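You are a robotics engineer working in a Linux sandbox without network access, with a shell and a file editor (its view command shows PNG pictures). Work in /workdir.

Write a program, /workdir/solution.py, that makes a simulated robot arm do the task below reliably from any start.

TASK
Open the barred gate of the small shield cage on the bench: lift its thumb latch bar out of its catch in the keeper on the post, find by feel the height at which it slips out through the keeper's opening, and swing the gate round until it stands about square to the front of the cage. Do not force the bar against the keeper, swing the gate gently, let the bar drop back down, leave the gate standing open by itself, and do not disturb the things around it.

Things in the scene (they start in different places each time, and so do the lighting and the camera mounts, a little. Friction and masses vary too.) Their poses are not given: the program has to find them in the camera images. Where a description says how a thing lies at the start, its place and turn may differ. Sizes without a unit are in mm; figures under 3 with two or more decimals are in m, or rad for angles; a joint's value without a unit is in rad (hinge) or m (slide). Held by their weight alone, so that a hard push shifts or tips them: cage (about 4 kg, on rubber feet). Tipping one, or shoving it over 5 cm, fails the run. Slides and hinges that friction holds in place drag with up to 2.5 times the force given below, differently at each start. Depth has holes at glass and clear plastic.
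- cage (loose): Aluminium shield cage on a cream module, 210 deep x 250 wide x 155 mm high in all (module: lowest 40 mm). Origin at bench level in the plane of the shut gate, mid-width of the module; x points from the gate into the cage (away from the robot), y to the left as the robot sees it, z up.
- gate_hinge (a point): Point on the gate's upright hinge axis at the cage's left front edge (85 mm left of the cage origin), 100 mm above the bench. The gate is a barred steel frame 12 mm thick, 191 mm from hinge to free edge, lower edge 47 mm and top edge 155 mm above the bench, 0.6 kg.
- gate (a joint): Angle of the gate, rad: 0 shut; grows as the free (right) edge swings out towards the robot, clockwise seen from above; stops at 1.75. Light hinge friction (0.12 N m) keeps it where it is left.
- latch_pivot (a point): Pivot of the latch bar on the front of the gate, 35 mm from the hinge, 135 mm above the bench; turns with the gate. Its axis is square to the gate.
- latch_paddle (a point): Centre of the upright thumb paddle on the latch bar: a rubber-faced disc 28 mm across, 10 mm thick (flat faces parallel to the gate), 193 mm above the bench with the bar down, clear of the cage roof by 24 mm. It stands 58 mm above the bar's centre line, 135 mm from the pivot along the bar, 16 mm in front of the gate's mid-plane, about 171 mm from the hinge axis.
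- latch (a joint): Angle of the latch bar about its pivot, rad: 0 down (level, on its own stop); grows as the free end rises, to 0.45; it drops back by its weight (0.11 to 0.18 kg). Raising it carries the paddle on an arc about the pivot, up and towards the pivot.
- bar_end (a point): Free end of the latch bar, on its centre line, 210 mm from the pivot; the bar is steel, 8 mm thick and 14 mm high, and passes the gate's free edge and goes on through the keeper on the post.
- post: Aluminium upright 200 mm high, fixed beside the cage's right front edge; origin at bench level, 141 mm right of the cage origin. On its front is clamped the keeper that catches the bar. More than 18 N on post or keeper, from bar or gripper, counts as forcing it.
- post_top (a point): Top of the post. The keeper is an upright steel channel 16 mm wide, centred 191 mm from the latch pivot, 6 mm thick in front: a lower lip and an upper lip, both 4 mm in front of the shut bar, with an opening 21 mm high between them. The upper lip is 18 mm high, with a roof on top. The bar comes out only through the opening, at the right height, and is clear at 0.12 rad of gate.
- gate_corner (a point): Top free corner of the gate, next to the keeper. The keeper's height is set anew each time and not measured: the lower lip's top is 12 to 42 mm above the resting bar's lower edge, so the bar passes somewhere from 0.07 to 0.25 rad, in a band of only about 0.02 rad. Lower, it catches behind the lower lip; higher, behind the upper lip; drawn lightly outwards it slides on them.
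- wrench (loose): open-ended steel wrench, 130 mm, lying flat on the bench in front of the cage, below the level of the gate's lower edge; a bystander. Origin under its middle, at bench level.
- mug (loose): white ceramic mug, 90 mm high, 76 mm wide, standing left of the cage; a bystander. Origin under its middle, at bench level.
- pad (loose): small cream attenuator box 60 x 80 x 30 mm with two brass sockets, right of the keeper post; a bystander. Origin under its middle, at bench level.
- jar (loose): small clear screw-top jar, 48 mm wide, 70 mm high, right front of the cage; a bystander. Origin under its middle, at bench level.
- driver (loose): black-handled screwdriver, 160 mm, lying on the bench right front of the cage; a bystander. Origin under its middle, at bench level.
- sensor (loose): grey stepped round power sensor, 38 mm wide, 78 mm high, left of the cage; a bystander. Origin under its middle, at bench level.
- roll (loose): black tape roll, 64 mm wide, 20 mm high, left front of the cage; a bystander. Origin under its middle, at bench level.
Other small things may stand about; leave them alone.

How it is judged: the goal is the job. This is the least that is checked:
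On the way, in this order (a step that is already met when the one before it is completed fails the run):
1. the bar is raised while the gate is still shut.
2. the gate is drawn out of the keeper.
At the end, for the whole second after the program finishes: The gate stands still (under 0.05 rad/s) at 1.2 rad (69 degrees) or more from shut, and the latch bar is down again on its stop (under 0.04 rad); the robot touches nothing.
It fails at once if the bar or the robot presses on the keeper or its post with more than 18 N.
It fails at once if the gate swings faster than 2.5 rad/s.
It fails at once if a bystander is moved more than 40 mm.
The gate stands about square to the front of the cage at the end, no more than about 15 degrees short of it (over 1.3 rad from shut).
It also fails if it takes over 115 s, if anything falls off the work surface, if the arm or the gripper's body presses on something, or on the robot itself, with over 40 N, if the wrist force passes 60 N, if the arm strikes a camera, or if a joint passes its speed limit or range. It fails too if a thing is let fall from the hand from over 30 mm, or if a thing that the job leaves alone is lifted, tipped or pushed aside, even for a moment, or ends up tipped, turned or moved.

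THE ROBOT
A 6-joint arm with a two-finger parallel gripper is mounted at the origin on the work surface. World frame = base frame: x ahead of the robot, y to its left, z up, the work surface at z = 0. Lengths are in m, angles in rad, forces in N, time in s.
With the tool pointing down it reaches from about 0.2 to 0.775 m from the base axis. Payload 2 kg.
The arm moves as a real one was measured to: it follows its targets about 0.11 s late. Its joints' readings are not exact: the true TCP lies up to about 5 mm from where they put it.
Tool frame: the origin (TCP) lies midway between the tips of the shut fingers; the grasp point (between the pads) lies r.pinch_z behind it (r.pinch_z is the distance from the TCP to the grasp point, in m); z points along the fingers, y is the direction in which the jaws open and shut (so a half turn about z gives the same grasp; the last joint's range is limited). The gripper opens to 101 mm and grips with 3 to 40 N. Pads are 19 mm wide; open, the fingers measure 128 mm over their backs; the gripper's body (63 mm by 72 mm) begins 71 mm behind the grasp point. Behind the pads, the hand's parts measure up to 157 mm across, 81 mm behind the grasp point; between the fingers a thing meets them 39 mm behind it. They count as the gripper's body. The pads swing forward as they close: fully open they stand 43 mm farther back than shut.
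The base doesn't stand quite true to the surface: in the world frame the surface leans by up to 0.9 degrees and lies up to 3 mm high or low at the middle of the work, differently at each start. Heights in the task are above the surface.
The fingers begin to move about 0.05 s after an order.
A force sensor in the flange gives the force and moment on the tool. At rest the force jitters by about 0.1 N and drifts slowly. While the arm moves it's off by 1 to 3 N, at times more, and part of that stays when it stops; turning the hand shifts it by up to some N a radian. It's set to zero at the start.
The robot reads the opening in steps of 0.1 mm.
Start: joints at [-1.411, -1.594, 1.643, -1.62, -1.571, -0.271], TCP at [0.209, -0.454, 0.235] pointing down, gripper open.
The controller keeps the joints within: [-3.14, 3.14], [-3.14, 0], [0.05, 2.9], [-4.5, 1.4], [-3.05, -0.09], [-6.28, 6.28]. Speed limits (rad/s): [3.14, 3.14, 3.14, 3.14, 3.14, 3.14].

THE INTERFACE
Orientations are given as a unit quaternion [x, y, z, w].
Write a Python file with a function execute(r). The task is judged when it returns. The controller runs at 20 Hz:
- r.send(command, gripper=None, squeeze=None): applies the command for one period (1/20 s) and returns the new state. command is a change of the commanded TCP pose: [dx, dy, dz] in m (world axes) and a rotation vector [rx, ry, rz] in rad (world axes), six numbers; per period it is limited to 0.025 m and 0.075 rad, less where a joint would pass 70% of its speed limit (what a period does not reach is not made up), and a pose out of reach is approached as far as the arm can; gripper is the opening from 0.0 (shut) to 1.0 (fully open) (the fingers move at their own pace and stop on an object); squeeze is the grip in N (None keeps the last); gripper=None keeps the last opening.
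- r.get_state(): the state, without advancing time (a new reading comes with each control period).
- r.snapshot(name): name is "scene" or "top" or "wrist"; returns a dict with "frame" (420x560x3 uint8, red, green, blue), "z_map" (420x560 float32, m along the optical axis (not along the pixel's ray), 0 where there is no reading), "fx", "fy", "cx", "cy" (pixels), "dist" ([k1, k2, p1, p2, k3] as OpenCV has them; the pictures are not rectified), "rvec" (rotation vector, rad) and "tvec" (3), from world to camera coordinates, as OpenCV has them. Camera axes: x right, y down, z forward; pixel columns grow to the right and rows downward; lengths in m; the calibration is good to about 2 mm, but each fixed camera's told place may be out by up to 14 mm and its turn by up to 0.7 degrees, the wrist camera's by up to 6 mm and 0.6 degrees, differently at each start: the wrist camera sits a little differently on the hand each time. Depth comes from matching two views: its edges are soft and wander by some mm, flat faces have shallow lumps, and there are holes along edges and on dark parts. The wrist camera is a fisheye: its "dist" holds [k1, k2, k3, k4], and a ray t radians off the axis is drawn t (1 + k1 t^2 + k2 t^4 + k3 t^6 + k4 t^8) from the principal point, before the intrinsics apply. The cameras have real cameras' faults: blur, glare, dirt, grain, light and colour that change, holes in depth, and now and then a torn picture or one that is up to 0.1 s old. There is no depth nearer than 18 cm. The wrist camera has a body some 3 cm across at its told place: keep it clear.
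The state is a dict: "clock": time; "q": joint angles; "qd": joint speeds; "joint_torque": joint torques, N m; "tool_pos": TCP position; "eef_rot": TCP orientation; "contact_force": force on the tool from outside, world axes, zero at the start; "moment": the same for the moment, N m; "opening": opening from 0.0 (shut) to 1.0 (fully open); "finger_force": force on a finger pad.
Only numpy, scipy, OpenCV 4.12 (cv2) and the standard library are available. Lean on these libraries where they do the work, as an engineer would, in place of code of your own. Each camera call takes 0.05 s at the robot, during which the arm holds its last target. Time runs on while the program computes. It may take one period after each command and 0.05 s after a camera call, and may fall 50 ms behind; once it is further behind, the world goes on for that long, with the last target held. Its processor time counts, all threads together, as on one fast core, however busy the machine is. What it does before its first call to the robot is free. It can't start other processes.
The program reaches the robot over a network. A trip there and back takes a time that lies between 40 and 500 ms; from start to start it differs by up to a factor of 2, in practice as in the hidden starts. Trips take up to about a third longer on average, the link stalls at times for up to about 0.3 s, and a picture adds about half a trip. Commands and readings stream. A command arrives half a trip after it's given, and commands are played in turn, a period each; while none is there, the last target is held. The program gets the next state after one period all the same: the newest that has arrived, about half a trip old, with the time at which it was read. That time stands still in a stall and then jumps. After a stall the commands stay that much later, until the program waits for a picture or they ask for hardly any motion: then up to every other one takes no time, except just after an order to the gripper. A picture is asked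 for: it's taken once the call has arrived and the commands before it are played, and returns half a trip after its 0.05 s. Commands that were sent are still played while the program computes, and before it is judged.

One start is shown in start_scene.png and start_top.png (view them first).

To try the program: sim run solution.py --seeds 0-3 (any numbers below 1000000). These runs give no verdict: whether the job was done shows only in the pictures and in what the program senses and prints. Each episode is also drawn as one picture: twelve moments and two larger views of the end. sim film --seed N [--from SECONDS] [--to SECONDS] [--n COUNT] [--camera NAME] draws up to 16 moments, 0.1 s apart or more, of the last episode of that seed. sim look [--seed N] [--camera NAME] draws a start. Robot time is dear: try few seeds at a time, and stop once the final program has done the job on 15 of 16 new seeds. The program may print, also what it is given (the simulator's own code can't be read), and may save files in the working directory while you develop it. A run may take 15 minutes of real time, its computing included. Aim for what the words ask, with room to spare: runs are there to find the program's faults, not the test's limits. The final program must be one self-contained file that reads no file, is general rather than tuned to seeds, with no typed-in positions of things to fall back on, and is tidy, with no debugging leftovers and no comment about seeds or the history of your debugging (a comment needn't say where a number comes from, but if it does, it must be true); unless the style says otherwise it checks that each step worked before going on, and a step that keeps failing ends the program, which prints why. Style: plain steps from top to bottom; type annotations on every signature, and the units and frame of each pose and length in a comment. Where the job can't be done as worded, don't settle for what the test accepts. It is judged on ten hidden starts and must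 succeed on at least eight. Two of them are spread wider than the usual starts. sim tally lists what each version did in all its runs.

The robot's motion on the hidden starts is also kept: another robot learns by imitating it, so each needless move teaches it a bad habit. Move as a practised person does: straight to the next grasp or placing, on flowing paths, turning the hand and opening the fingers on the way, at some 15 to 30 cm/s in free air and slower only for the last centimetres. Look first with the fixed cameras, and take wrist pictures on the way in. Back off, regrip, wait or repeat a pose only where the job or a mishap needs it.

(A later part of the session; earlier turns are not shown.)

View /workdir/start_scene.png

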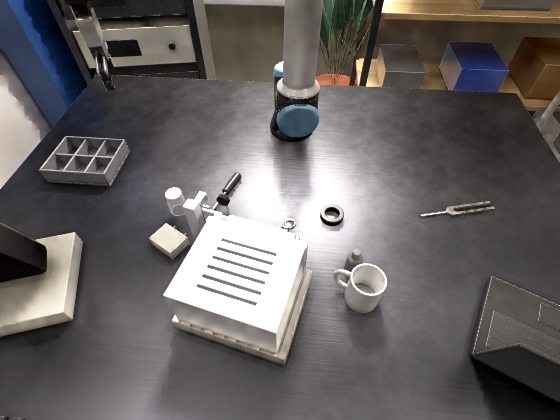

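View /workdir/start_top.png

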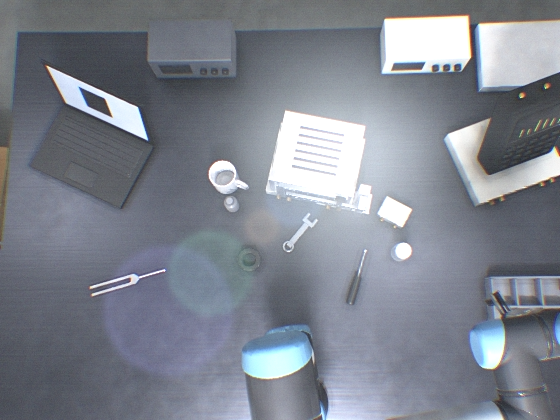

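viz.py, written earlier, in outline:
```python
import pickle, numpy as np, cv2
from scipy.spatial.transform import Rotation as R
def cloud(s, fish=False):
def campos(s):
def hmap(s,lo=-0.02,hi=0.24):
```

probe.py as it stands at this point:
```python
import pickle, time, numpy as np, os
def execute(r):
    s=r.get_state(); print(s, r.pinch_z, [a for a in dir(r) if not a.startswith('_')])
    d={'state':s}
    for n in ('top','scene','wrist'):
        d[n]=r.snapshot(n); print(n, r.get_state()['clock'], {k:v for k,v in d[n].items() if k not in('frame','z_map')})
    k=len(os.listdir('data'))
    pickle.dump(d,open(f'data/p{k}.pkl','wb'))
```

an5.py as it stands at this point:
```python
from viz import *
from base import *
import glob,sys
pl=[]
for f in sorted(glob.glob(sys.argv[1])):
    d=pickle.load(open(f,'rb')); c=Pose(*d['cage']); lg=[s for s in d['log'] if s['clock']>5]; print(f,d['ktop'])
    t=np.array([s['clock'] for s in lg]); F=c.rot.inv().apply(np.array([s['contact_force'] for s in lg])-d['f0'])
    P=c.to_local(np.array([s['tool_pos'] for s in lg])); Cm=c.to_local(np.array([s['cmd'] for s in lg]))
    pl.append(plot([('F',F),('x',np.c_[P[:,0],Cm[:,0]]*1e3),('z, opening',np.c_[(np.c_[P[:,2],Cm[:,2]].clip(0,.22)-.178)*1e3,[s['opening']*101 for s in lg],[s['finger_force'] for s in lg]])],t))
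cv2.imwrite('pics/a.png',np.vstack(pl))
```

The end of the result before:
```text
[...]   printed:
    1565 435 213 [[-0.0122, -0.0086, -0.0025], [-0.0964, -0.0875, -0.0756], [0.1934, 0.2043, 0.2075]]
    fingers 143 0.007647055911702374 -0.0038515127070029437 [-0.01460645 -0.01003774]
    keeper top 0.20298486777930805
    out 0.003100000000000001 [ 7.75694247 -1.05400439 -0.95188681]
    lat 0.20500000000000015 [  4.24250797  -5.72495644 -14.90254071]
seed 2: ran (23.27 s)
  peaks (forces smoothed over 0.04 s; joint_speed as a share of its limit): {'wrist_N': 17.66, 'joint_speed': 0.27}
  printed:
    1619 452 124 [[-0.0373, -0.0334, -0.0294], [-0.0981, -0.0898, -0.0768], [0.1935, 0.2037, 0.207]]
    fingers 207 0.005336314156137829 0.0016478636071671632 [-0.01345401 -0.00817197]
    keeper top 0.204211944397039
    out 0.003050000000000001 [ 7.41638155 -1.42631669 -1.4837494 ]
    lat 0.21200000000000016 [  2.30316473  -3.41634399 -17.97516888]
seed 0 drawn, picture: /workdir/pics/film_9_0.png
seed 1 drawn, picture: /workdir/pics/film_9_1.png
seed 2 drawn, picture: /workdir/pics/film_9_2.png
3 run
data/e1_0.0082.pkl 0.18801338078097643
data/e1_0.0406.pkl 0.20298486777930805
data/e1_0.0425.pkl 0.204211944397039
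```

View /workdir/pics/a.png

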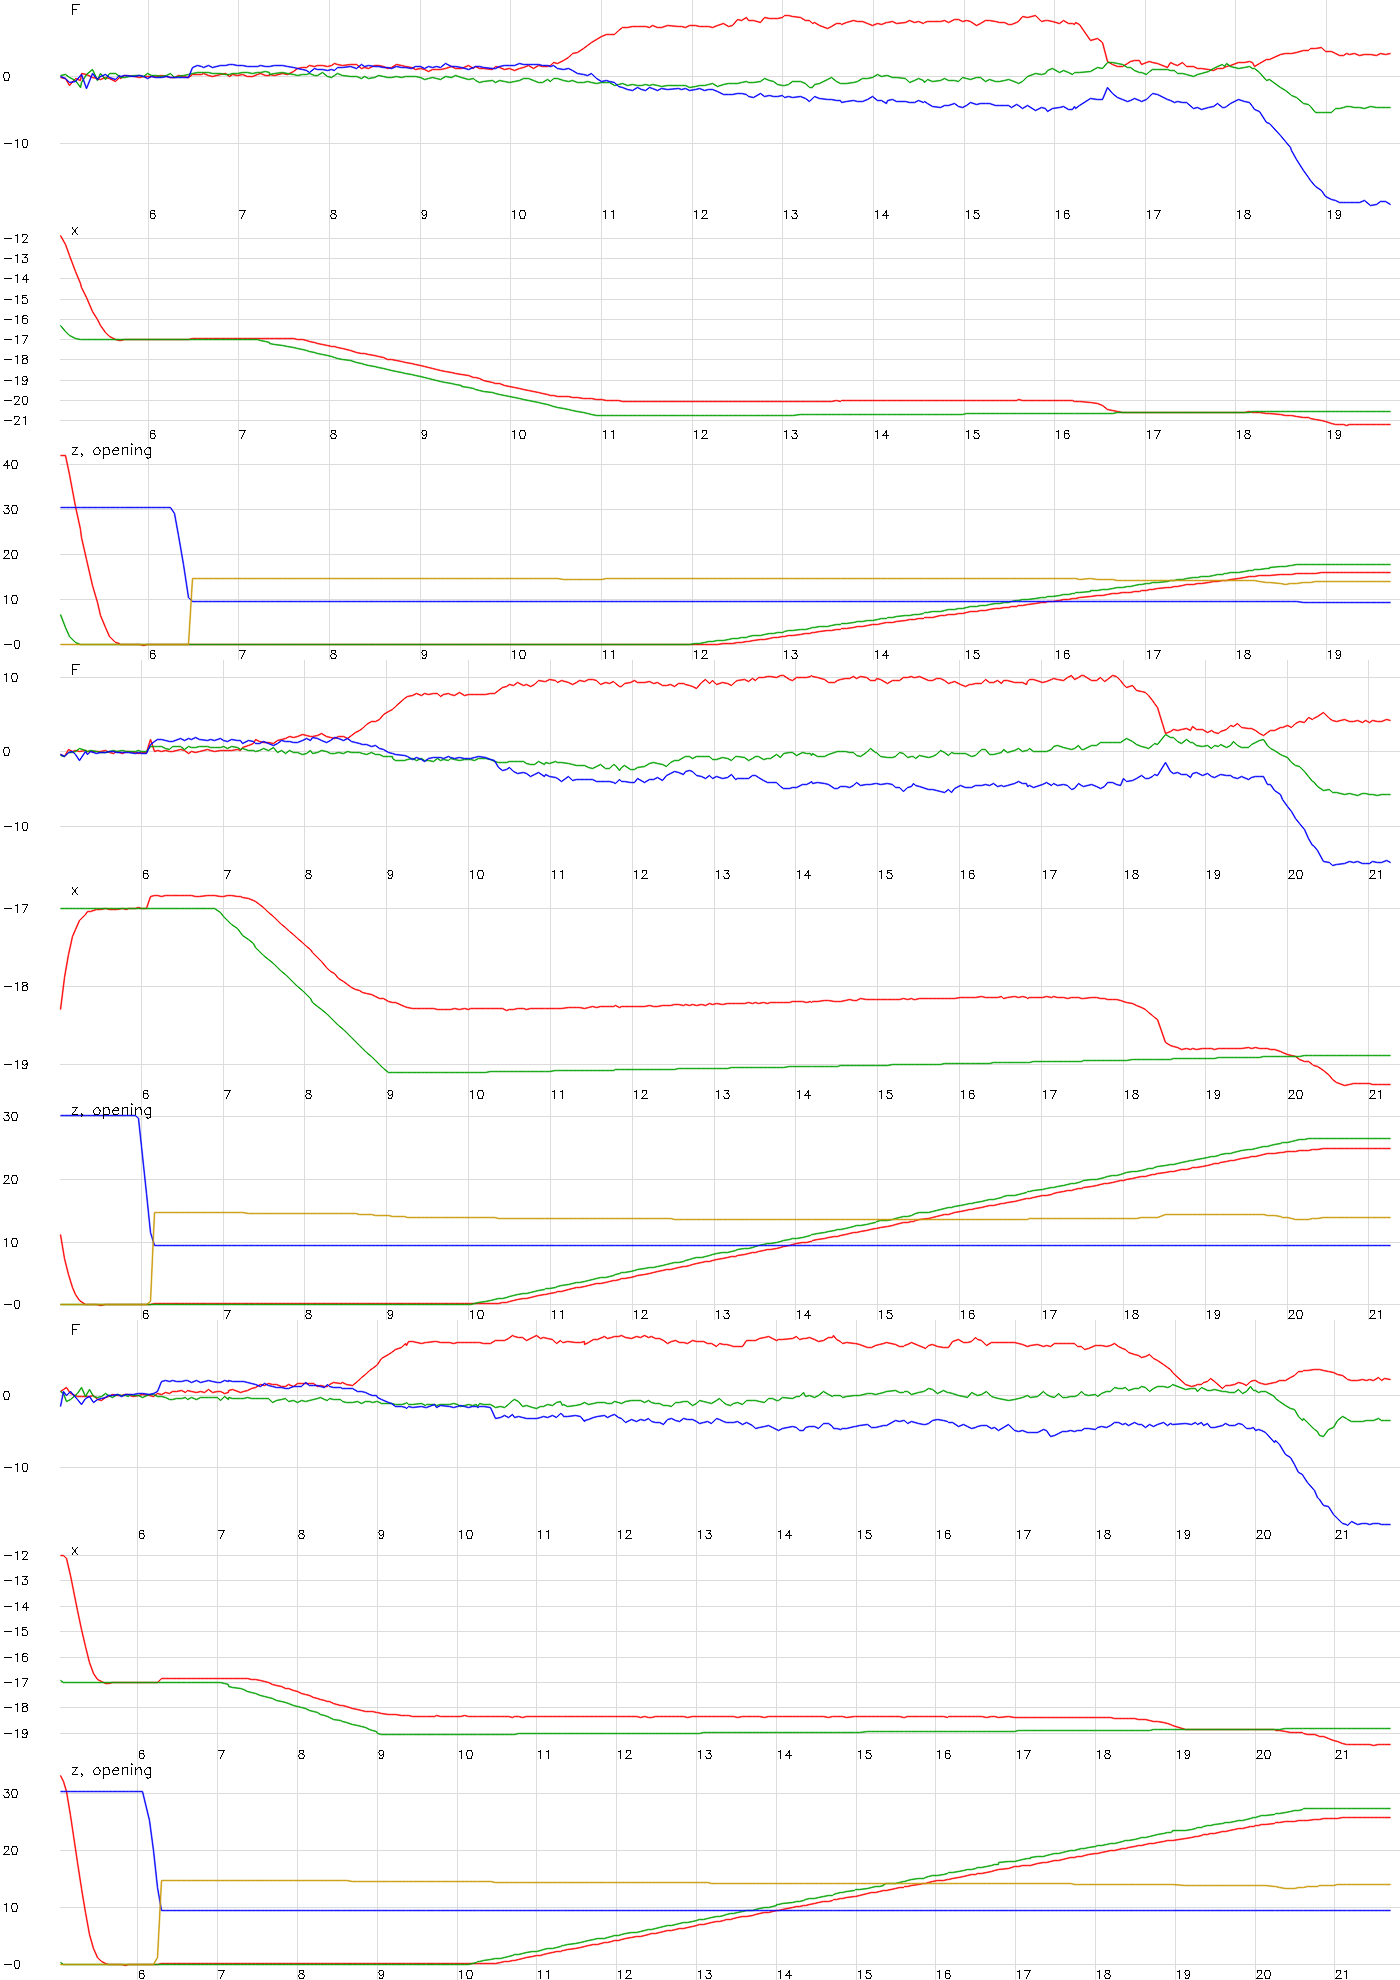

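```bash
cd /workdir; cat > solution.py <<'E'
"""Unlatch the gate of the shield cage by feel and swing it open.

Units: m, rad, N, s. Frames:
  world  the robot's base frame.
  cage   origin at bench level in the plane of the shut gate, x into the cage, y left, z up.
  tool   origin at the TCP, z along the fingers, y the direction of the jaws.
"""
from typing import Any, NamedTuple, Optional

import cv2
import numpy as np
from scipy.optimize import least_squares
from scipy.spatial.transform import Rotation

# The cage with gate shut and bar down (m, cage frame).
HINGE = np.array([0.0, 0.085, 0.0])
PIVOT = np.array([-0.016, 0.050, 0.135])
PADDLE = np.array([-0.016, -0.085, 0.193])
POST_TOP = np.array([0.020, -0.141, 0.200])
ROOF_CENTRE = np.array([0.100, 0.0, 0.155])
ROOF_SIDE = 0.21
RIGHT_WALL_Y = -0.112
PADDLE_RADIUS = 0.014
PADDLE_THICKNESS = 0.010
GATE_ARM = 0.171  # m, from the hinge axis to the paddle

# The hand.
PERIOD = 0.05  # s
FULL_OPENING = 0.101  # m
READY_OPENING = 0.030  # m, leaves the fingertips within the wrist camera's depth range
FINGER_SIDE_X = 0.007  # m, tool frame: the side of the fingertips that faces the wrist camera
LIGHT_GRIP = 5.0  # N, lets the paddle settle between the pads
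FIRM_GRIP = 15.0  # N
# Tool in the cage frame: fingers down, jaws across the paddle, wrist camera on the post's side.
GRASP_TURN = Rotation.from_matrix([[0, -1, 0], [-1, 0, 0], [0, 0, -1]])
HOVER = 0.080  # m above the grasp, for the wrist pictures

# The search. A "draw" is the paddle's travel outwards about the hinge, in m.
GRASP_DRAW = 0.0010  # inside the 3 mm of play between the gate's stop and the keeper's lips
START_DRAW = 0.0022
LIP_DRAW = 0.0050  # the lips are met before this
THROUGH_DRAW = 0.0015  # this far beyond the lips, the bar is in the opening
START_LATCH = 0.060  # rad, just below the lowest opening
END_LATCH = 0.275  # rad, above the highest opening
LATCH_LEAD = 0.026  # rad, the most that the target may be ahead of the measured bar
LATCH_MARGIN = 0.009  # rad, from where the bar gives to well inside the opening
PULL = 8.0  # N at the paddle, outwards, while the bar slides on the lips
CAUGHT_PULL = 6.0  # N, above this the bar is behind a lip
FREE_PULL = 4.5  # N, below this it has slipped off the lip
LIFT_LIMIT = 9.0  # N at the paddle, above this the bar is up against the upper lip
FORCE_LIMIT = 18.0  # N at the paddle, some 13 N at the keeper
ARM_GIVE = 0.00010  # m/N, the arm's deflection, which shows in the TCP reading
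GRIP_GIVE = 0.00007  # m/N, that of the pads and the latch, which does not

# The swing (rad).
CLEAR_GATE = 0.25  # the bar is well clear of the keeper
OPEN_GATE = np.pi / 2
REST_LATCH = 0.01  # the bar drops the rest of the way when it is let go

TRIES = 3


class StepFailed(Exception):
    """A step did not work; the message says why."""


class Pose(NamedTuple):
    """A frame in the world frame: its origin (m) and its orientation."""

    pos: np.ndarray
    rot: Rotation

    def to_world(self, points: Any) -> np.ndarray:
        """Points (m) from this frame to the world frame."""
        return self.pos + self.rot.apply(points)

    def to_local(self, points: np.ndarray) -> np.ndarray:
        """Points (m) from the world frame to this frame."""
        return self.rot.inv().apply(points - self.pos)

    def moved(self, shift: Any, turn: Any = (0.0, 0.0, 0.0)) -> "Pose":
        """This frame shifted (m) and turned (rotation vector, rad) along its own axes."""
        return Pose(self.to_world(shift), self.rot * Rotation.from_rotvec(turn))


# ---------------------------------------------------------------- moving


def ease(duration: float, ramp: float) -> np.ndarray:
    """Progress up to 1 for each period of a move (s), with smooth speed ramps (s) at both ends."""
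    times = np.arange(PERIOD / 2, duration, PERIOD)
    rise = np.clip(np.minimum(times, times[::-1]) / ramp, 0.0, 1.0)
    speed = np.sin(rise * np.pi / 2) ** 2
    return np.cumsum(speed) / speed.sum()


class Arm:
    """The robot, with its commanded TCP pose (world frame) and the states that it has reported."""

    def __init__(self, robot: Any) -> None:
        self.robot = robot
        self.states = [robot.get_state()]
        self.target = Pose(np.array(self.state["tool_pos"]), Rotation.from_quat(self.state["eef_rot"]))
        self.force_zero = np.zeros(3)  # N, world axes

    @property
    def state(self) -> dict:
        """The newest state."""
        return self.states[-1]

    def step(self, pose: Pose, opening: Optional[float] = None, grip: Optional[float] = None) -> None:
        """Command a TCP pose (world frame), finger opening (m) and grip (N) for one period."""
        change = np.r_[pose.pos - self.target.pos, (pose.rot * self.target.rot.inv()).as_rotvec()]
        share = None if opening is None else opening / FULL_OPENING
        self.states.append(self.robot.send(change, gripper=share, squeeze=grip))
        self.target = pose

    def glide(self, goal: Pose, speed: float, opening: Optional[float] = None) -> None:
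        """Move straight to a TCP pose (world frame) at up to a speed (m/s), setting the opening (m)."""
        start, ramp = self.target, 0.5
        turn = (goal.rot * start.rot.inv()).as_rotvec()
        cruise = max(np.linalg.norm(goal.pos - start.pos) / speed, np.linalg.norm(turn) / 0.9, 0.3)
        for share in ease(cruise + ramp, ramp):
            pos = start.pos + share * (goal.pos - start.pos)
            self.step(Pose(pos, Rotation.from_rotvec(share * turn) * start.rot), opening)
            opening = None

    def force(self, count: int = 2) -> np.ndarray:
        """The force on the tool (N, world axes), averaged over the newest states."""
        return np.mean([state["contact_force"] for state in self.states[-count:]], axis=0) - self.force_zero

    def gap(self) -> float:
        """The measured opening (m)."""
        return self.state["opening"] * FULL_OPENING

    def holds_paddle(self) -> bool:
        """Whether the pads press on something as thick as the paddle."""
        return self.state["finger_force"] > 1.0 and abs(self.gap() - PADDLE_THICKNESS) < 0.0015


def hand_pose(arm: Arm, cage: Pose, gate: float, latch: float, above: float = 0.0) -> Pose:
    """TCP pose (world frame) that holds the paddle at gate and latch angles (rad), or is above it (m)."""
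    swing = Rotation.from_rotvec([0.0, 0.0, -gate])
    lift = Rotation.from_rotvec([-latch, 0.0, 0.0])
    tcp = PIVOT + lift.apply(PADDLE - PIVOT + [0.0, 0.0, above - arm.robot.pinch_z])  # m, cage frame
    return Pose(cage.to_world(HINGE + swing.apply(tcp - HINGE)), cage.rot * swing * lift * GRASP_TURN)


def measured_angles(arm: Arm, cage: Pose) -> tuple[float, float]:
    """Gate and latch angles (rad) that go with the measured TCP while it holds the paddle."""
    rest = PADDLE - PIVOT - [0.0, 0.0, arm.robot.pinch_z]  # m, cage axes, from the pivot to the TCP
    tcp = cage.to_local(arm.state["tool_pos"]) - HINGE  # m, cage axes, from the hinge
    gate = np.arctan2(-tcp[0], -tcp[1]) - np.arcsin(-PADDLE[0] / np.hypot(tcp[0], tcp[1]))
    latch = np.arcsin((tcp[2] - PIVOT[2]) / np.linalg.norm(rest)) - np.arctan2(rest[2], -rest[1])
    return gate, latch


# ---------------------------------------------------------------- seeing


def point_cloud(shot: dict, stride: int = 1) -> np.ndarray:
    """The depth readings of a picture as points (m, world frame)."""
    rows, cols = np.multiply(np.nonzero(shot["z_map"][::stride, ::stride] > 0), stride)
    if len(rows) < 1000:
        raise StepFailed("the picture has hardly any depth readings")
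    matrix = np.array([[shot["fx"], 0.0, shot["cx"]], [0.0, shot["fy"], shot["cy"]], [0.0, 0.0, 1.0]])
    dist = np.asarray(shot["dist"], float)
    undistort = cv2.fisheye.undistortPoints if len(dist) == 4 else cv2.undistortPoints
    rays = undistort(np.c_[cols, rows].astype(float)[:, None], matrix, dist)[:, 0]
    points = np.c_[rays, np.ones(len(rays))] * shot["z_map"][rows, cols, None]  # m, camera frame
    return (points - shot["tvec"]) @ Rotation.from_rotvec(shot["rvec"]).as_matrix()


def points_in(points: np.ndarray, low: Any, high: Any, least: int, name: str) -> np.ndarray:
    """The points within a box (m, all in one frame), where the named part is to show."""
    found = points[np.all((points > low) & (points < high), axis=1)]
    if len(found) < least:
        raise StepFailed(f"the {name} is not to be seen")
    return found


def middle(values: np.ndarray) -> float:
    """The middle of the range that the values cover, stray ones aside."""
    return float(np.mean(np.percentile(values, [12, 88])))


def robust_fit(inputs: np.ndarray, values: np.ndarray, scatter: float) -> np.ndarray:
    """Slopes and offset of a line or plane through values (m) with a given scatter (m) and outliers."""
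    design = np.c_[inputs, np.ones(len(values))]
    start = np.r_[np.zeros(design.shape[1] - 1), np.median(values)]
    return least_squares(lambda c: design @ c - values, start, lambda c: design, loss="cauchy", f_scale=scatter).x


def rough_cage(shot: dict) -> Pose:
    """The cage frame (world frame) from a fixed camera: a square roof with the post at one corner."""
    corner, size, cell = np.array([0.15, -0.6, -0.05]), np.array([0.9, 1.2, 0.35]), 0.005  # m, world frame
    points = points_in(point_cloud(shot, 2), corner, corner + size, 1000, "bench")
    bench = points_in(points, corner, corner + [size[0], size[1], 0.1], 500, "bench")[::10]
    plane = robust_fit(bench[:, :2], bench[:, 2], 0.003)
    height = points[:, 2] - points[:, :2] @ plane[:2] - plane[2]  # m above the bench
    level = points[np.abs(height - ROOF_CENTRE[2]) < 0.012, :2]
    tall = points[np.abs(height - POST_TOP[2]) < 0.025]

    cells = tuple(((level - corner[:2]) / cell).astype(int).T)
    grid = np.zeros((size[:2] / cell).astype(int) + 1, np.uint8)
    grid[cells] = 1
    grid = cv2.morphologyEx(grid, cv2.MORPH_CLOSE, np.ones((3, 3)))
    grid = cv2.morphologyEx(grid, cv2.MORPH_OPEN, np.ones((7, 7)))
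    count, labels = cv2.connectedComponents(grid)

    best, most = None, 4
    for label in range(1, count):
        centre, sides, degrees = cv2.minAreaRect(level[labels[cells] == label].astype(np.float32))
        if np.abs(np.subtract(sides, ROOF_SIDE)).max() > 0.03:
            continue
        roof = np.r_[centre, np.r_[centre, 1.0] @ plane + ROOF_CENTRE[2]]  # m, world frame
        for quarter in range(4):
            cage = Pose(roof, Rotation.from_euler("z", degrees + 90 * quarter, degrees=True)).moved(-ROOF_CENTRE)
            on_post = np.sum(np.linalg.norm(tall[:, :2] - cage.to_world(POST_TOP)[:2], axis=1) < 0.035)
            if on_post > most:
                best, most = cage, on_post
    if best is None:
        raise StepFailed("no square roof with a post beside it is to be seen")
    return best


def wrist_points(arm: Arm) -> np.ndarray:
    """Points (m, world frame) seen by the wrist camera, its mounting error taken out at the fingertips."""
    for _ in range(4):  # the arm follows late, and the picture may be old
        arm.step(arm.target)
    points = point_cloud(arm.robot.snapshot("wrist"))
    points = points[np.linalg.norm(points - arm.target.pos, axis=1) < 0.3]
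    local = arm.target.to_local(points)  # m, tool frame
    try:
        tips = points_in(local, [-0.02, -0.04, -0.03], [0.02, 0.04, 0.005], 30, "hand")
        side = np.percentile(tips[:, 0], 70)
        fingers = [points_in(tips, [side - 0.002, y, -0.03], [side + 0.002, y + 0.04, 0.005], 15, "finger")
                   for y in (-0.04, 0.0)]
    except StepFailed:
        return points  # the light first grip takes up the error instead
    error = [side - FINGER_SIDE_X, np.mean([middle(finger[:, 1]) for finger in fingers]), 0.0]  # m, tool axes
    return points - arm.target.rot.apply(error)


def fine_cage(points: np.ndarray, cage: Pose) -> Pose:
    """Correct a rough cage frame (world frame) with close points (m, world frame)."""
    # The roof gives height and lean.
    roof = points_in(cage.to_local(points), [0.03, -0.09, 0.13], [0.18, 0.08, 0.18], 600, "roof")[::3]
    slope_x, slope_y, height = robust_fit(roof[:, :2], roof[:, 2], 0.001)
    cage = cage.moved([0.0, 0.0, height]).moved([0.0, 0.0, 0.0], [slope_y, -slope_x, 0.0])
    cage = cage.moved([0.0, 0.0, -ROOF_CENTRE[2]])

    # The right wall gives heading and y.
    wall = points_in(cage.to_local(points), [0.05, -0.15, 0.11], [0.17, -0.07, 0.149], 60, "right wall")
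    slope, offset = robust_fit(wall[:, 0], wall[:, 1], 0.001)
    cage = cage.moved([0.0, offset, 0.0], [0.0, 0.0, np.arctan(slope)]).moved([0.0, -RIGHT_WALL_Y, 0.0])

    # The paddle gives x.
    reach = np.array([0.04, 0.018, 0.012])
    top = PADDLE + [0.0, 0.0, PADDLE_RADIUS / 2]
    paddle = points_in(cage.to_local(points), top - reach, top + reach, 40, "paddle")
    cage = cage.moved([middle(paddle[:, 0]) - PADDLE[0], 0.0, 0.0])

    # The post must now stand in its place.
    reach = np.array([0.011, 0.025, 0.004])
    post = points_in(cage.to_local(points), POST_TOP - reach, POST_TOP + reach, 60, "post")
    if abs(middle(post[:, 1]) - POST_TOP[1]) > 0.005 or abs(middle(post[:, 0]) - POST_TOP[0]) > 0.003:
        raise StepFailed("the post does not fit the cage as it was found")
    return cage


# ---------------------------------------------------------------- the steps


def find_cage(arm: Arm) -> Pose:
    """Look for the cage with the fixed cameras; returns its rough frame (world frame)."""
    for camera in ("top", "scene") * TRIES:
        try:
            return rough_cage(arm.robot.snapshot(camera))
        except StepFailed as reason:
            print(f"{camera} camera: {reason}")
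    raise StepFailed("the cage was not found")


def look_at_latch(arm: Arm, cage: Pose) -> Pose:
    """Go above the paddle and look with the wrist camera; returns the exact cage frame (world frame)."""
    for shift in ([0.0, 0.0, 0.0], [-0.02, -0.015, 0.0], [0.015, -0.03, 0.02]):  # m, cage axes
        arm.glide(hand_pose(arm, cage.moved(shift), 0.0, 0.0, HOVER), 0.28, READY_OPENING)
        try:
            return fine_cage(wrist_points(arm), cage)
        except StepFailed as reason:
            print(f"wrist camera: {reason}")
    raise StepFailed("the latch was not found in the wrist pictures")


def grip_paddle(arm: Arm, cage: Pose) -> Optional[Pose]:
    """Go down and take the paddle; returns the cage frame (world frame) as felt, or None on a miss."""
    gate = GRASP_DRAW / GATE_ARM
    start, goal = arm.target, hand_pose(arm, cage, gate, 0.0)
    turn = (goal.rot * start.rot.inv()).as_rotvec()
    for share in ease(1.1, 0.55):
        across = min(1.0, share / 0.6)  # in line before the fingertips reach the paddle
        across = across * (2.0 - across)
        pos = start.pos + np.array([across, across, share]) * (goal.pos - start.pos)
        arm.step(Pose(pos, Rotation.from_rotvec(across * turn) * start.rot))

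    arm.step(goal, 0.0, LIGHT_GRIP)
    touched = False
    for _ in range(100):
        arm.step(hand_pose(arm, cage, gate, 0.0))
        touched = touched or arm.state["finger_force"] > 0.0
        if not touched:
            arm.force_zero = arm.force_zero + arm.force(4)
            continue
        push = cage.rot.inv().apply(arm.force())[0]
        if arm.holds_paddle() and abs(push) < FREE_PULL:
            arm.step(arm.target, grip=FIRM_GRIP)
            return cage
        if arm.gap() < PADDLE_THICKNESS / 2:
            break
        if abs(push) > 2.5:  # one pad is there first: give way
            cage = cage.moved([np.sign(push) * 0.002 * PERIOD, 0.0, 0.0])
    return None


def take_paddle(arm: Arm, cage: Pose) -> Pose:
    """From a rough cage frame (world frame) to the paddle in the hand; returns the exact frame."""
    for _ in range(TRIES):
        cage = look_at_latch(arm, cage)
        felt = grip_paddle(arm, cage)
        if felt is not None:
            return felt
        print(f"missed the paddle: the fingers stand {arm.gap() * 1000:.1f} mm apart")
        let_go(arm, hand_pose(arm, cage, 0.0, 0.0, HOVER))
    raise StepFailed("the paddle could not be gripped")


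def move_bar(arm: Arm, cage: Pose, start: tuple[float, float], goal: tuple[float, float]) -> None:
    """Carry the paddle between two pairs of gate and latch angles (rad) within the keeper."""
    for share in ease(0.5 + 3.0 * abs(goal[1] - start[1]), 0.3):
        arm.step(hand_pose(arm, cage, *np.add(start, share * np.subtract(goal, start))))


def feel_for_opening(arm: Arm, cage: Pose) -> tuple[float, float, bool]:
    """Draw the bar lightly against the lips and slide it up until it slips into the opening.

    Returns the commanded gate and latch angles (rad) and whether the bar is through. The readings
    come late, so the target slows down as it gets ahead of the measured pose: that bounds the
    overshoot and the force, however slow the link is.
    """
    draw, lip_draw = START_DRAW, LIP_DRAW
    latch = hold_latch = START_LATCH
    sliding = False
    for _ in range(int(25.0 / PERIOD)):
        gate_now, latch_now = measured_angles(arm, cage)
        draw_now = gate_now * GATE_ARM
        force = cage.rot.inv().apply(arm.force())  # N, cage axes
        pull = force[0]
        lever = Rotation.from_rotvec([-latch_now, 0.0, 0.0]).apply(PADDLE - PIVOT)  # m, cage axes
        lift = np.cross(lever, force)[0] / np.linalg.norm(lever)
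        if not sliding and pull < CAUGHT_PULL and draw_now > lip_draw + THROUGH_DRAW:
            return draw / GATE_ARM, latch, True
        if latch_now > END_LATCH or np.hypot(pull, lift) > FORCE_LIMIT or not arm.holds_paddle():
            break

        if lift > LIFT_LIMIT:
            sliding, hold_latch = False, latch_now - LATCH_MARGIN / 2
        elif pull > CAUGHT_PULL:
            sliding, lip_draw = True, draw_now
        elif sliding and pull < FREE_PULL:
            sliding, hold_latch = False, latch_now + LATCH_MARGIN

        if sliding:
            latch += PERIOD * np.clip(3.0 * (LATCH_LEAD - (latch - latch_now)), 0.0, 0.05)
        else:
            latch += PERIOD * np.clip(8.0 * (hold_latch - latch), -0.05, 0.05)
        wanted_draw = draw_now + PULL * ARM_GIVE + (PULL - pull) * GRIP_GIVE
        draw += PERIOD * (2.0 if sliding else 8.0) * (wanted_draw - draw)
        arm.step(hand_pose(arm, cage, draw / GATE_ARM, latch))
    return draw / GATE_ARM, latch, False


def unlatch(arm: Arm, cage: Pose) -> tuple[float, float]:
    """Lift the bar and bring it into the keeper's opening; returns the gate and latch angles (rad)."""
    angles = (GRASP_DRAW / GATE_ARM, 0.0)
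    for _ in range(TRIES):
        move_bar(arm, cage, angles, (START_DRAW / GATE_ARM, START_LATCH))
        gate, latch, through = feel_for_opening(arm, cage)
        if through:
            return gate, latch
        print(f"the search stopped at {latch:.3f} rad of latch without finding the opening")
        angles = (GRASP_DRAW / GATE_ARM, latch)
        move_bar(arm, cage, (gate, latch), angles)
    move_bar(arm, cage, angles, (angles[0], 0.0))
    let_go(arm, hand_pose(arm, cage, 0.0, 0.0, HOVER))
    raise StepFailed("the bar did not slip out of the keeper")


def swing_gate(arm: Arm, cage: Pose, gate: float, latch: float) -> None:
    """Swing the gate open from gate and latch angles (rad), lowering the bar once it is clear."""
    for share in ease(2.7, 1.0):
        angle = gate + share * (OPEN_GATE - gate)
        lowered = np.sin(np.pi / 2 * np.clip((angle - CLEAR_GATE) / 1.0, 0.0, 1.0)) ** 2
        ease_grip = angle > CLEAR_GATE >= gate + 0
        arm.step(hand_pose(arm, cage, angle, latch + lowered * (REST_LATCH - latch)),
                 grip=LIGHT_GRIP if ease_grip else None)
        if arm.gap() < PADDLE_THICKNESS / 2:
            raise StepFailed("the paddle slipped out of the fingers during the swing")


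def let_go(arm: Arm, above: Pose) -> None:
    """Open the fingers and rise to a TCP pose (world frame)."""
    arm.step(arm.target, READY_OPENING)
    for _ in range(40):
        arm.step(arm.target)
        if arm.gap() > PADDLE_THICKNESS + 0.002:
            arm.glide(above, 0.2)
            return
    raise StepFailed("the fingers did not open")


def check_gate(arm: Arm, cage: Pose) -> None:
    """See from the paddle's place that the gate stands open and the bar is down."""
    swung = cage.moved(HINGE, [0.0, 0.0, -OPEN_GATE]).moved(-HINGE)  # the cage frame turned with the gate
    reach = np.array([0.045, 0.03, 0.025])
    top = PADDLE + [0.0, 0.0, PADDLE_RADIUS]
    paddle = points_in(swung.to_local(wrist_points(arm)), top - reach, top + reach, 20, "paddle of the open gate")
    gate = OPEN_GATE - (middle(paddle[:, 0]) - PADDLE[0]) / GATE_ARM
    latch = (np.percentile(paddle[:, 2], 90) - top[2]) / (PIVOT[1] - PADDLE[1])
    if latch > 0.04:
        raise StepFailed(f"the bar stays up, at {latch:.3f} rad")
    print(f"Done: the gate stands at {gate:.2f} rad, the bar at {latch:.3f} rad.")


def execute(r: Any) -> None:
    """Open the gate."""
    arm = Arm(r)
    try:
        cage = find_cage(arm)
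        cage = take_paddle(arm, cage)
        gate, latch = unlatch(arm, cage)
        swing_gate(arm, cage, gate, latch)
        let_go(arm, hand_pose(arm, cage, OPEN_GATE, 0.0, HOVER))
        check_gate(arm, cage)
    except StepFailed as reason:
        print(f"Stopped: {reason}.")
E
cat > mkdev.py <<'E'
import sys
src=open('solution.py').read()
extra=sys.argv[1] if len(sys.argv)>1 else ''
open('dev.py','w').write(src+'''

import pickle
_execute=execute
D={'log':[],'shots':[],'marks':[]}
class Tap:
    def __init__(s,r): s.r=r; s.pinch_z=r.pinch_z; s.p=r.get_state()['tool_pos'].copy()
    def get_state(s): return s.r.get_state()
    def send(s,c,gripper=None,squeeze=None):
        st=s.r.send(c,gripper=gripper,squeeze=squeeze); s.p=s.p+c[:3]; D['log'].append(dict(st,cmd=s.p)); return st
    def snapshot(s,n):
        x=s.r.snapshot(n); D['shots'].append((n,x,s.r.get_state())); return x
def _wrap(n):
    f=globals()[n]
    def g(arm,*a):
        i=len(D['log']); out=f(arm,*a); D['marks'].append((n,i,len(D['log'])))
        if n=='take_paddle': D['cage']=tuple(out); D['f0']=arm.force_zero
        if n=='find_cage': D['rough']=tuple(out)
        if n=='unlatch': D['found']=out
        return out
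    globals()[n]=g
for n in 'find_cage look_at_latch grip_paddle take_paddle feel_for_opening unlatch swing_gate let_go check_gate'.split(): _wrap(n)
'''+extra+'''
def execute(r):
    try: _execute(Tap(r))
    finally:
        k='%.4f'%D['shots'][0][1]['tvec'][0]; print('key',k)
        pickle.dump(D,open('/workdir/runs/'+k+'.pkl','wb'))
''')
E
cat > an6.py <<'E'
from viz import *
from solution import *
import glob,sys,os
pl=[]
files=sorted(glob.glob('runs/*.pkl'),key=os.path.getmtime)[-int(sys.argv[1]):] if sys.argv[1].isdigit() else ['runs/%s.pkl'%k for k in sys.argv[1].split(',')]
class A: pass
for f in files:
    d=pickle.load(open(f,'rb')); mk={n:(a,b) for n,a,b in d['marks']}
    if 'cage' not in d: print(f,'no cage'); continue
    c=Pose(*d['cage']); lg=d['log']; t=np.array([s['clock'] for s in lg])
    F=c.rot.inv().apply(np.array([s['contact_force'] for s in lg])-d['f0'])
    a=A(); a.robot=A(); a.robot.pinch_z=0.015
    def ang(p): a.state={'tool_pos':p}; return measured_angles(a,c)
    with np.errstate(all='ignore'):
        M=np.nan_to_num([ang(s['tool_pos']) for s in lg]); C=np.nan_to_num([ang(s['cmd']) for s in lg])
    i0,i1=mk['feel_for_opening']; sl=np.arange(i0,i1); cau=sl[F[sl,0]>6]
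    n,w,s=d['shots'][1]; T=Pose(s['tool_pos'],R.from_quat(s['eef_rot'])); P=point_cloud(w); L=T.to_local(P)
    try:
        tips=points_in(L,[-0.02,-0.04,-0.03],[0.02,0.04,0.005],1,''); side=np.percentile(tips[:,0],70); tt=tips[abs(tips[:,0]-side)<.002]
        fi='side %.1f n %d %d'%(side*1e3,(tt[:,1]<0).sum(),(tt[:,1]>0).sum())
    except Exception as e: fi='nofing'
    j=np.argmax([np.linalg.norm(s['cmd']-lg[0]['tool_pos'])>0.2 for s in lg]); k=np.argmax([np.linalg.norm(s['tool_pos']-lg[0]['tool_pos'])>0.2 for s in lg])
    ro=Pose(*d['rough']); e=min(i1+20,len(lg))
    print(f[5:-4],'xy',c.pos[:2].round(3),'yaw %.0f'%c.rot.as_euler('xyz',degrees=True)[2],'roughErr',(c.to_local(ro.to_world(PADDLE))-PADDLE).__mul__(1e3).round(0),'lag %.2f'%((k-j)*.05),fi,
      'lip %.1f'%(M[cau[0],0]*171 if len(cau) else -1),'found %.3f'%d.get('found',(0,0))[1],'pullmax %.1f zmax %.1f ymax %.1f'%(F[i0:e,0].max(),-F[i0:e,2].min(),abs(F[i0:e,1]).max()),'tfeel %.1f T %.1f'%(t[i1]-t[i0],t[-1]))
    w=slice(mk['grip_paddle'][0]+20,mk.get('let_go',(len(lg),))[0]+10)
    pl.append(plot([('F '+f,F[w]),('draw mm',np.c_[M[w,0],C[w,0]].clip(0,.05)*171),('latch*100, gap, ff',np.c_[M[w,1].clip(0,.3)*100,C[w,1].clip(0,.3)*100,[s['opening']*101 for s in lg[w]],[s['finger_force'] for s in lg[w]]])],t[w],W=900,H=170))
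if len(pl)%2: pl.append(pl[0]*0)
cv2.imwrite('pics/a.png',np.vstack([np.hstack(pl[i:i+2]) for i in range(0,min(len(pl),8),2)]))
E
mkdir -p runs; python3 mkdev.py; sim run dev.py --seeds 0-3; python3 an6.py 4
```

View /workdir/pics/a.png

```text
seed 0: ran (14.97 s)
  peaks (forces smoothed over 0.04 s; joint_speed as a share of its limit): {'wrist_N': 11.41, 'joint_speed': 0.36}
  printed:
    Done: the gate stands at 1.56 rad, the bar at -0.008 rad.
    key 0.0082
seed 1: ran (16.09 s)
  peaks (forces smoothed over 0.04 s; joint_speed as a share of its limit): {'wrist_N': 14.69, 'joint_speed': 0.35}
  printed:
    Done: the gate stands at 1.57 rad, the bar at -0.011 rad.
    key 0.0406
seed 2: ran (16.56 s)
  peaks (forces smoothed over 0.04 s; joint_speed as a share of its limit): {'wrist_N': 14.78, 'joint_speed': 0.37}
  printed:
    Done: the gate stands at 1.57 rad, the bar at -0.021 rad.
    key 0.0425
seed 3: ran (15.57 s)
  peaks (forces smoothed over 0.04 s; joint_speed as a share of its limit): {'wrist_N': 13.05, 'joint_speed': 0.33}
  printed:
    Done: the gate stands at 1.57 rad, the bar at -0.015 rad.
    key 0.0017
seed 0 drawn, picture: /workdir/pics/film_13_0.png
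seed 1 drawn, picture: /workdir/pics/film_13_1.png
seed 2 drawn, picture: /workdir/pics/film_13_2.png
seed 3 drawn, picture: /workdir/pics/film_13_3.png
4 run
0.0017 xy [0.6   0.068] yaw 26 roughErr [ -5. -16.   4.] lag 0.30 side 10.6 n 40 58 lip 2.8 found 0.173 pullmax 9.6 zmax 7.1 ymax 4.1 tfeel 4.2 T 13.9
0.0082 xy [0.609 0.009] yaw 4 roughErr [  9. -13.   6.] lag 0.40 side 6.9 n 76 63 lip 3.9 found 0.093 pullmax 10.5 zmax 5.1 ymax 1.7 tfeel 2.9 T 13.0
0.0425 xy [0.612 0.013] yaw -7 roughErr [12. -6. 18.] lag 0.40 side 5.4 n 116 94 lip 3.2 found 0.176 pullmax 9.2 zmax 5.7 ymax 2.0 tfeel 4.8 T 14.7
0.0406 xy [0.643 0.012] yaw 11 roughErr [-9. 17. -8.] lag 0.35 side 7.5 n 78 63 lip 2.7 found 0.169 pullmax 10.5 zmax 4.7 ymax 4.1 tfeel 4.6 T 14.3
```

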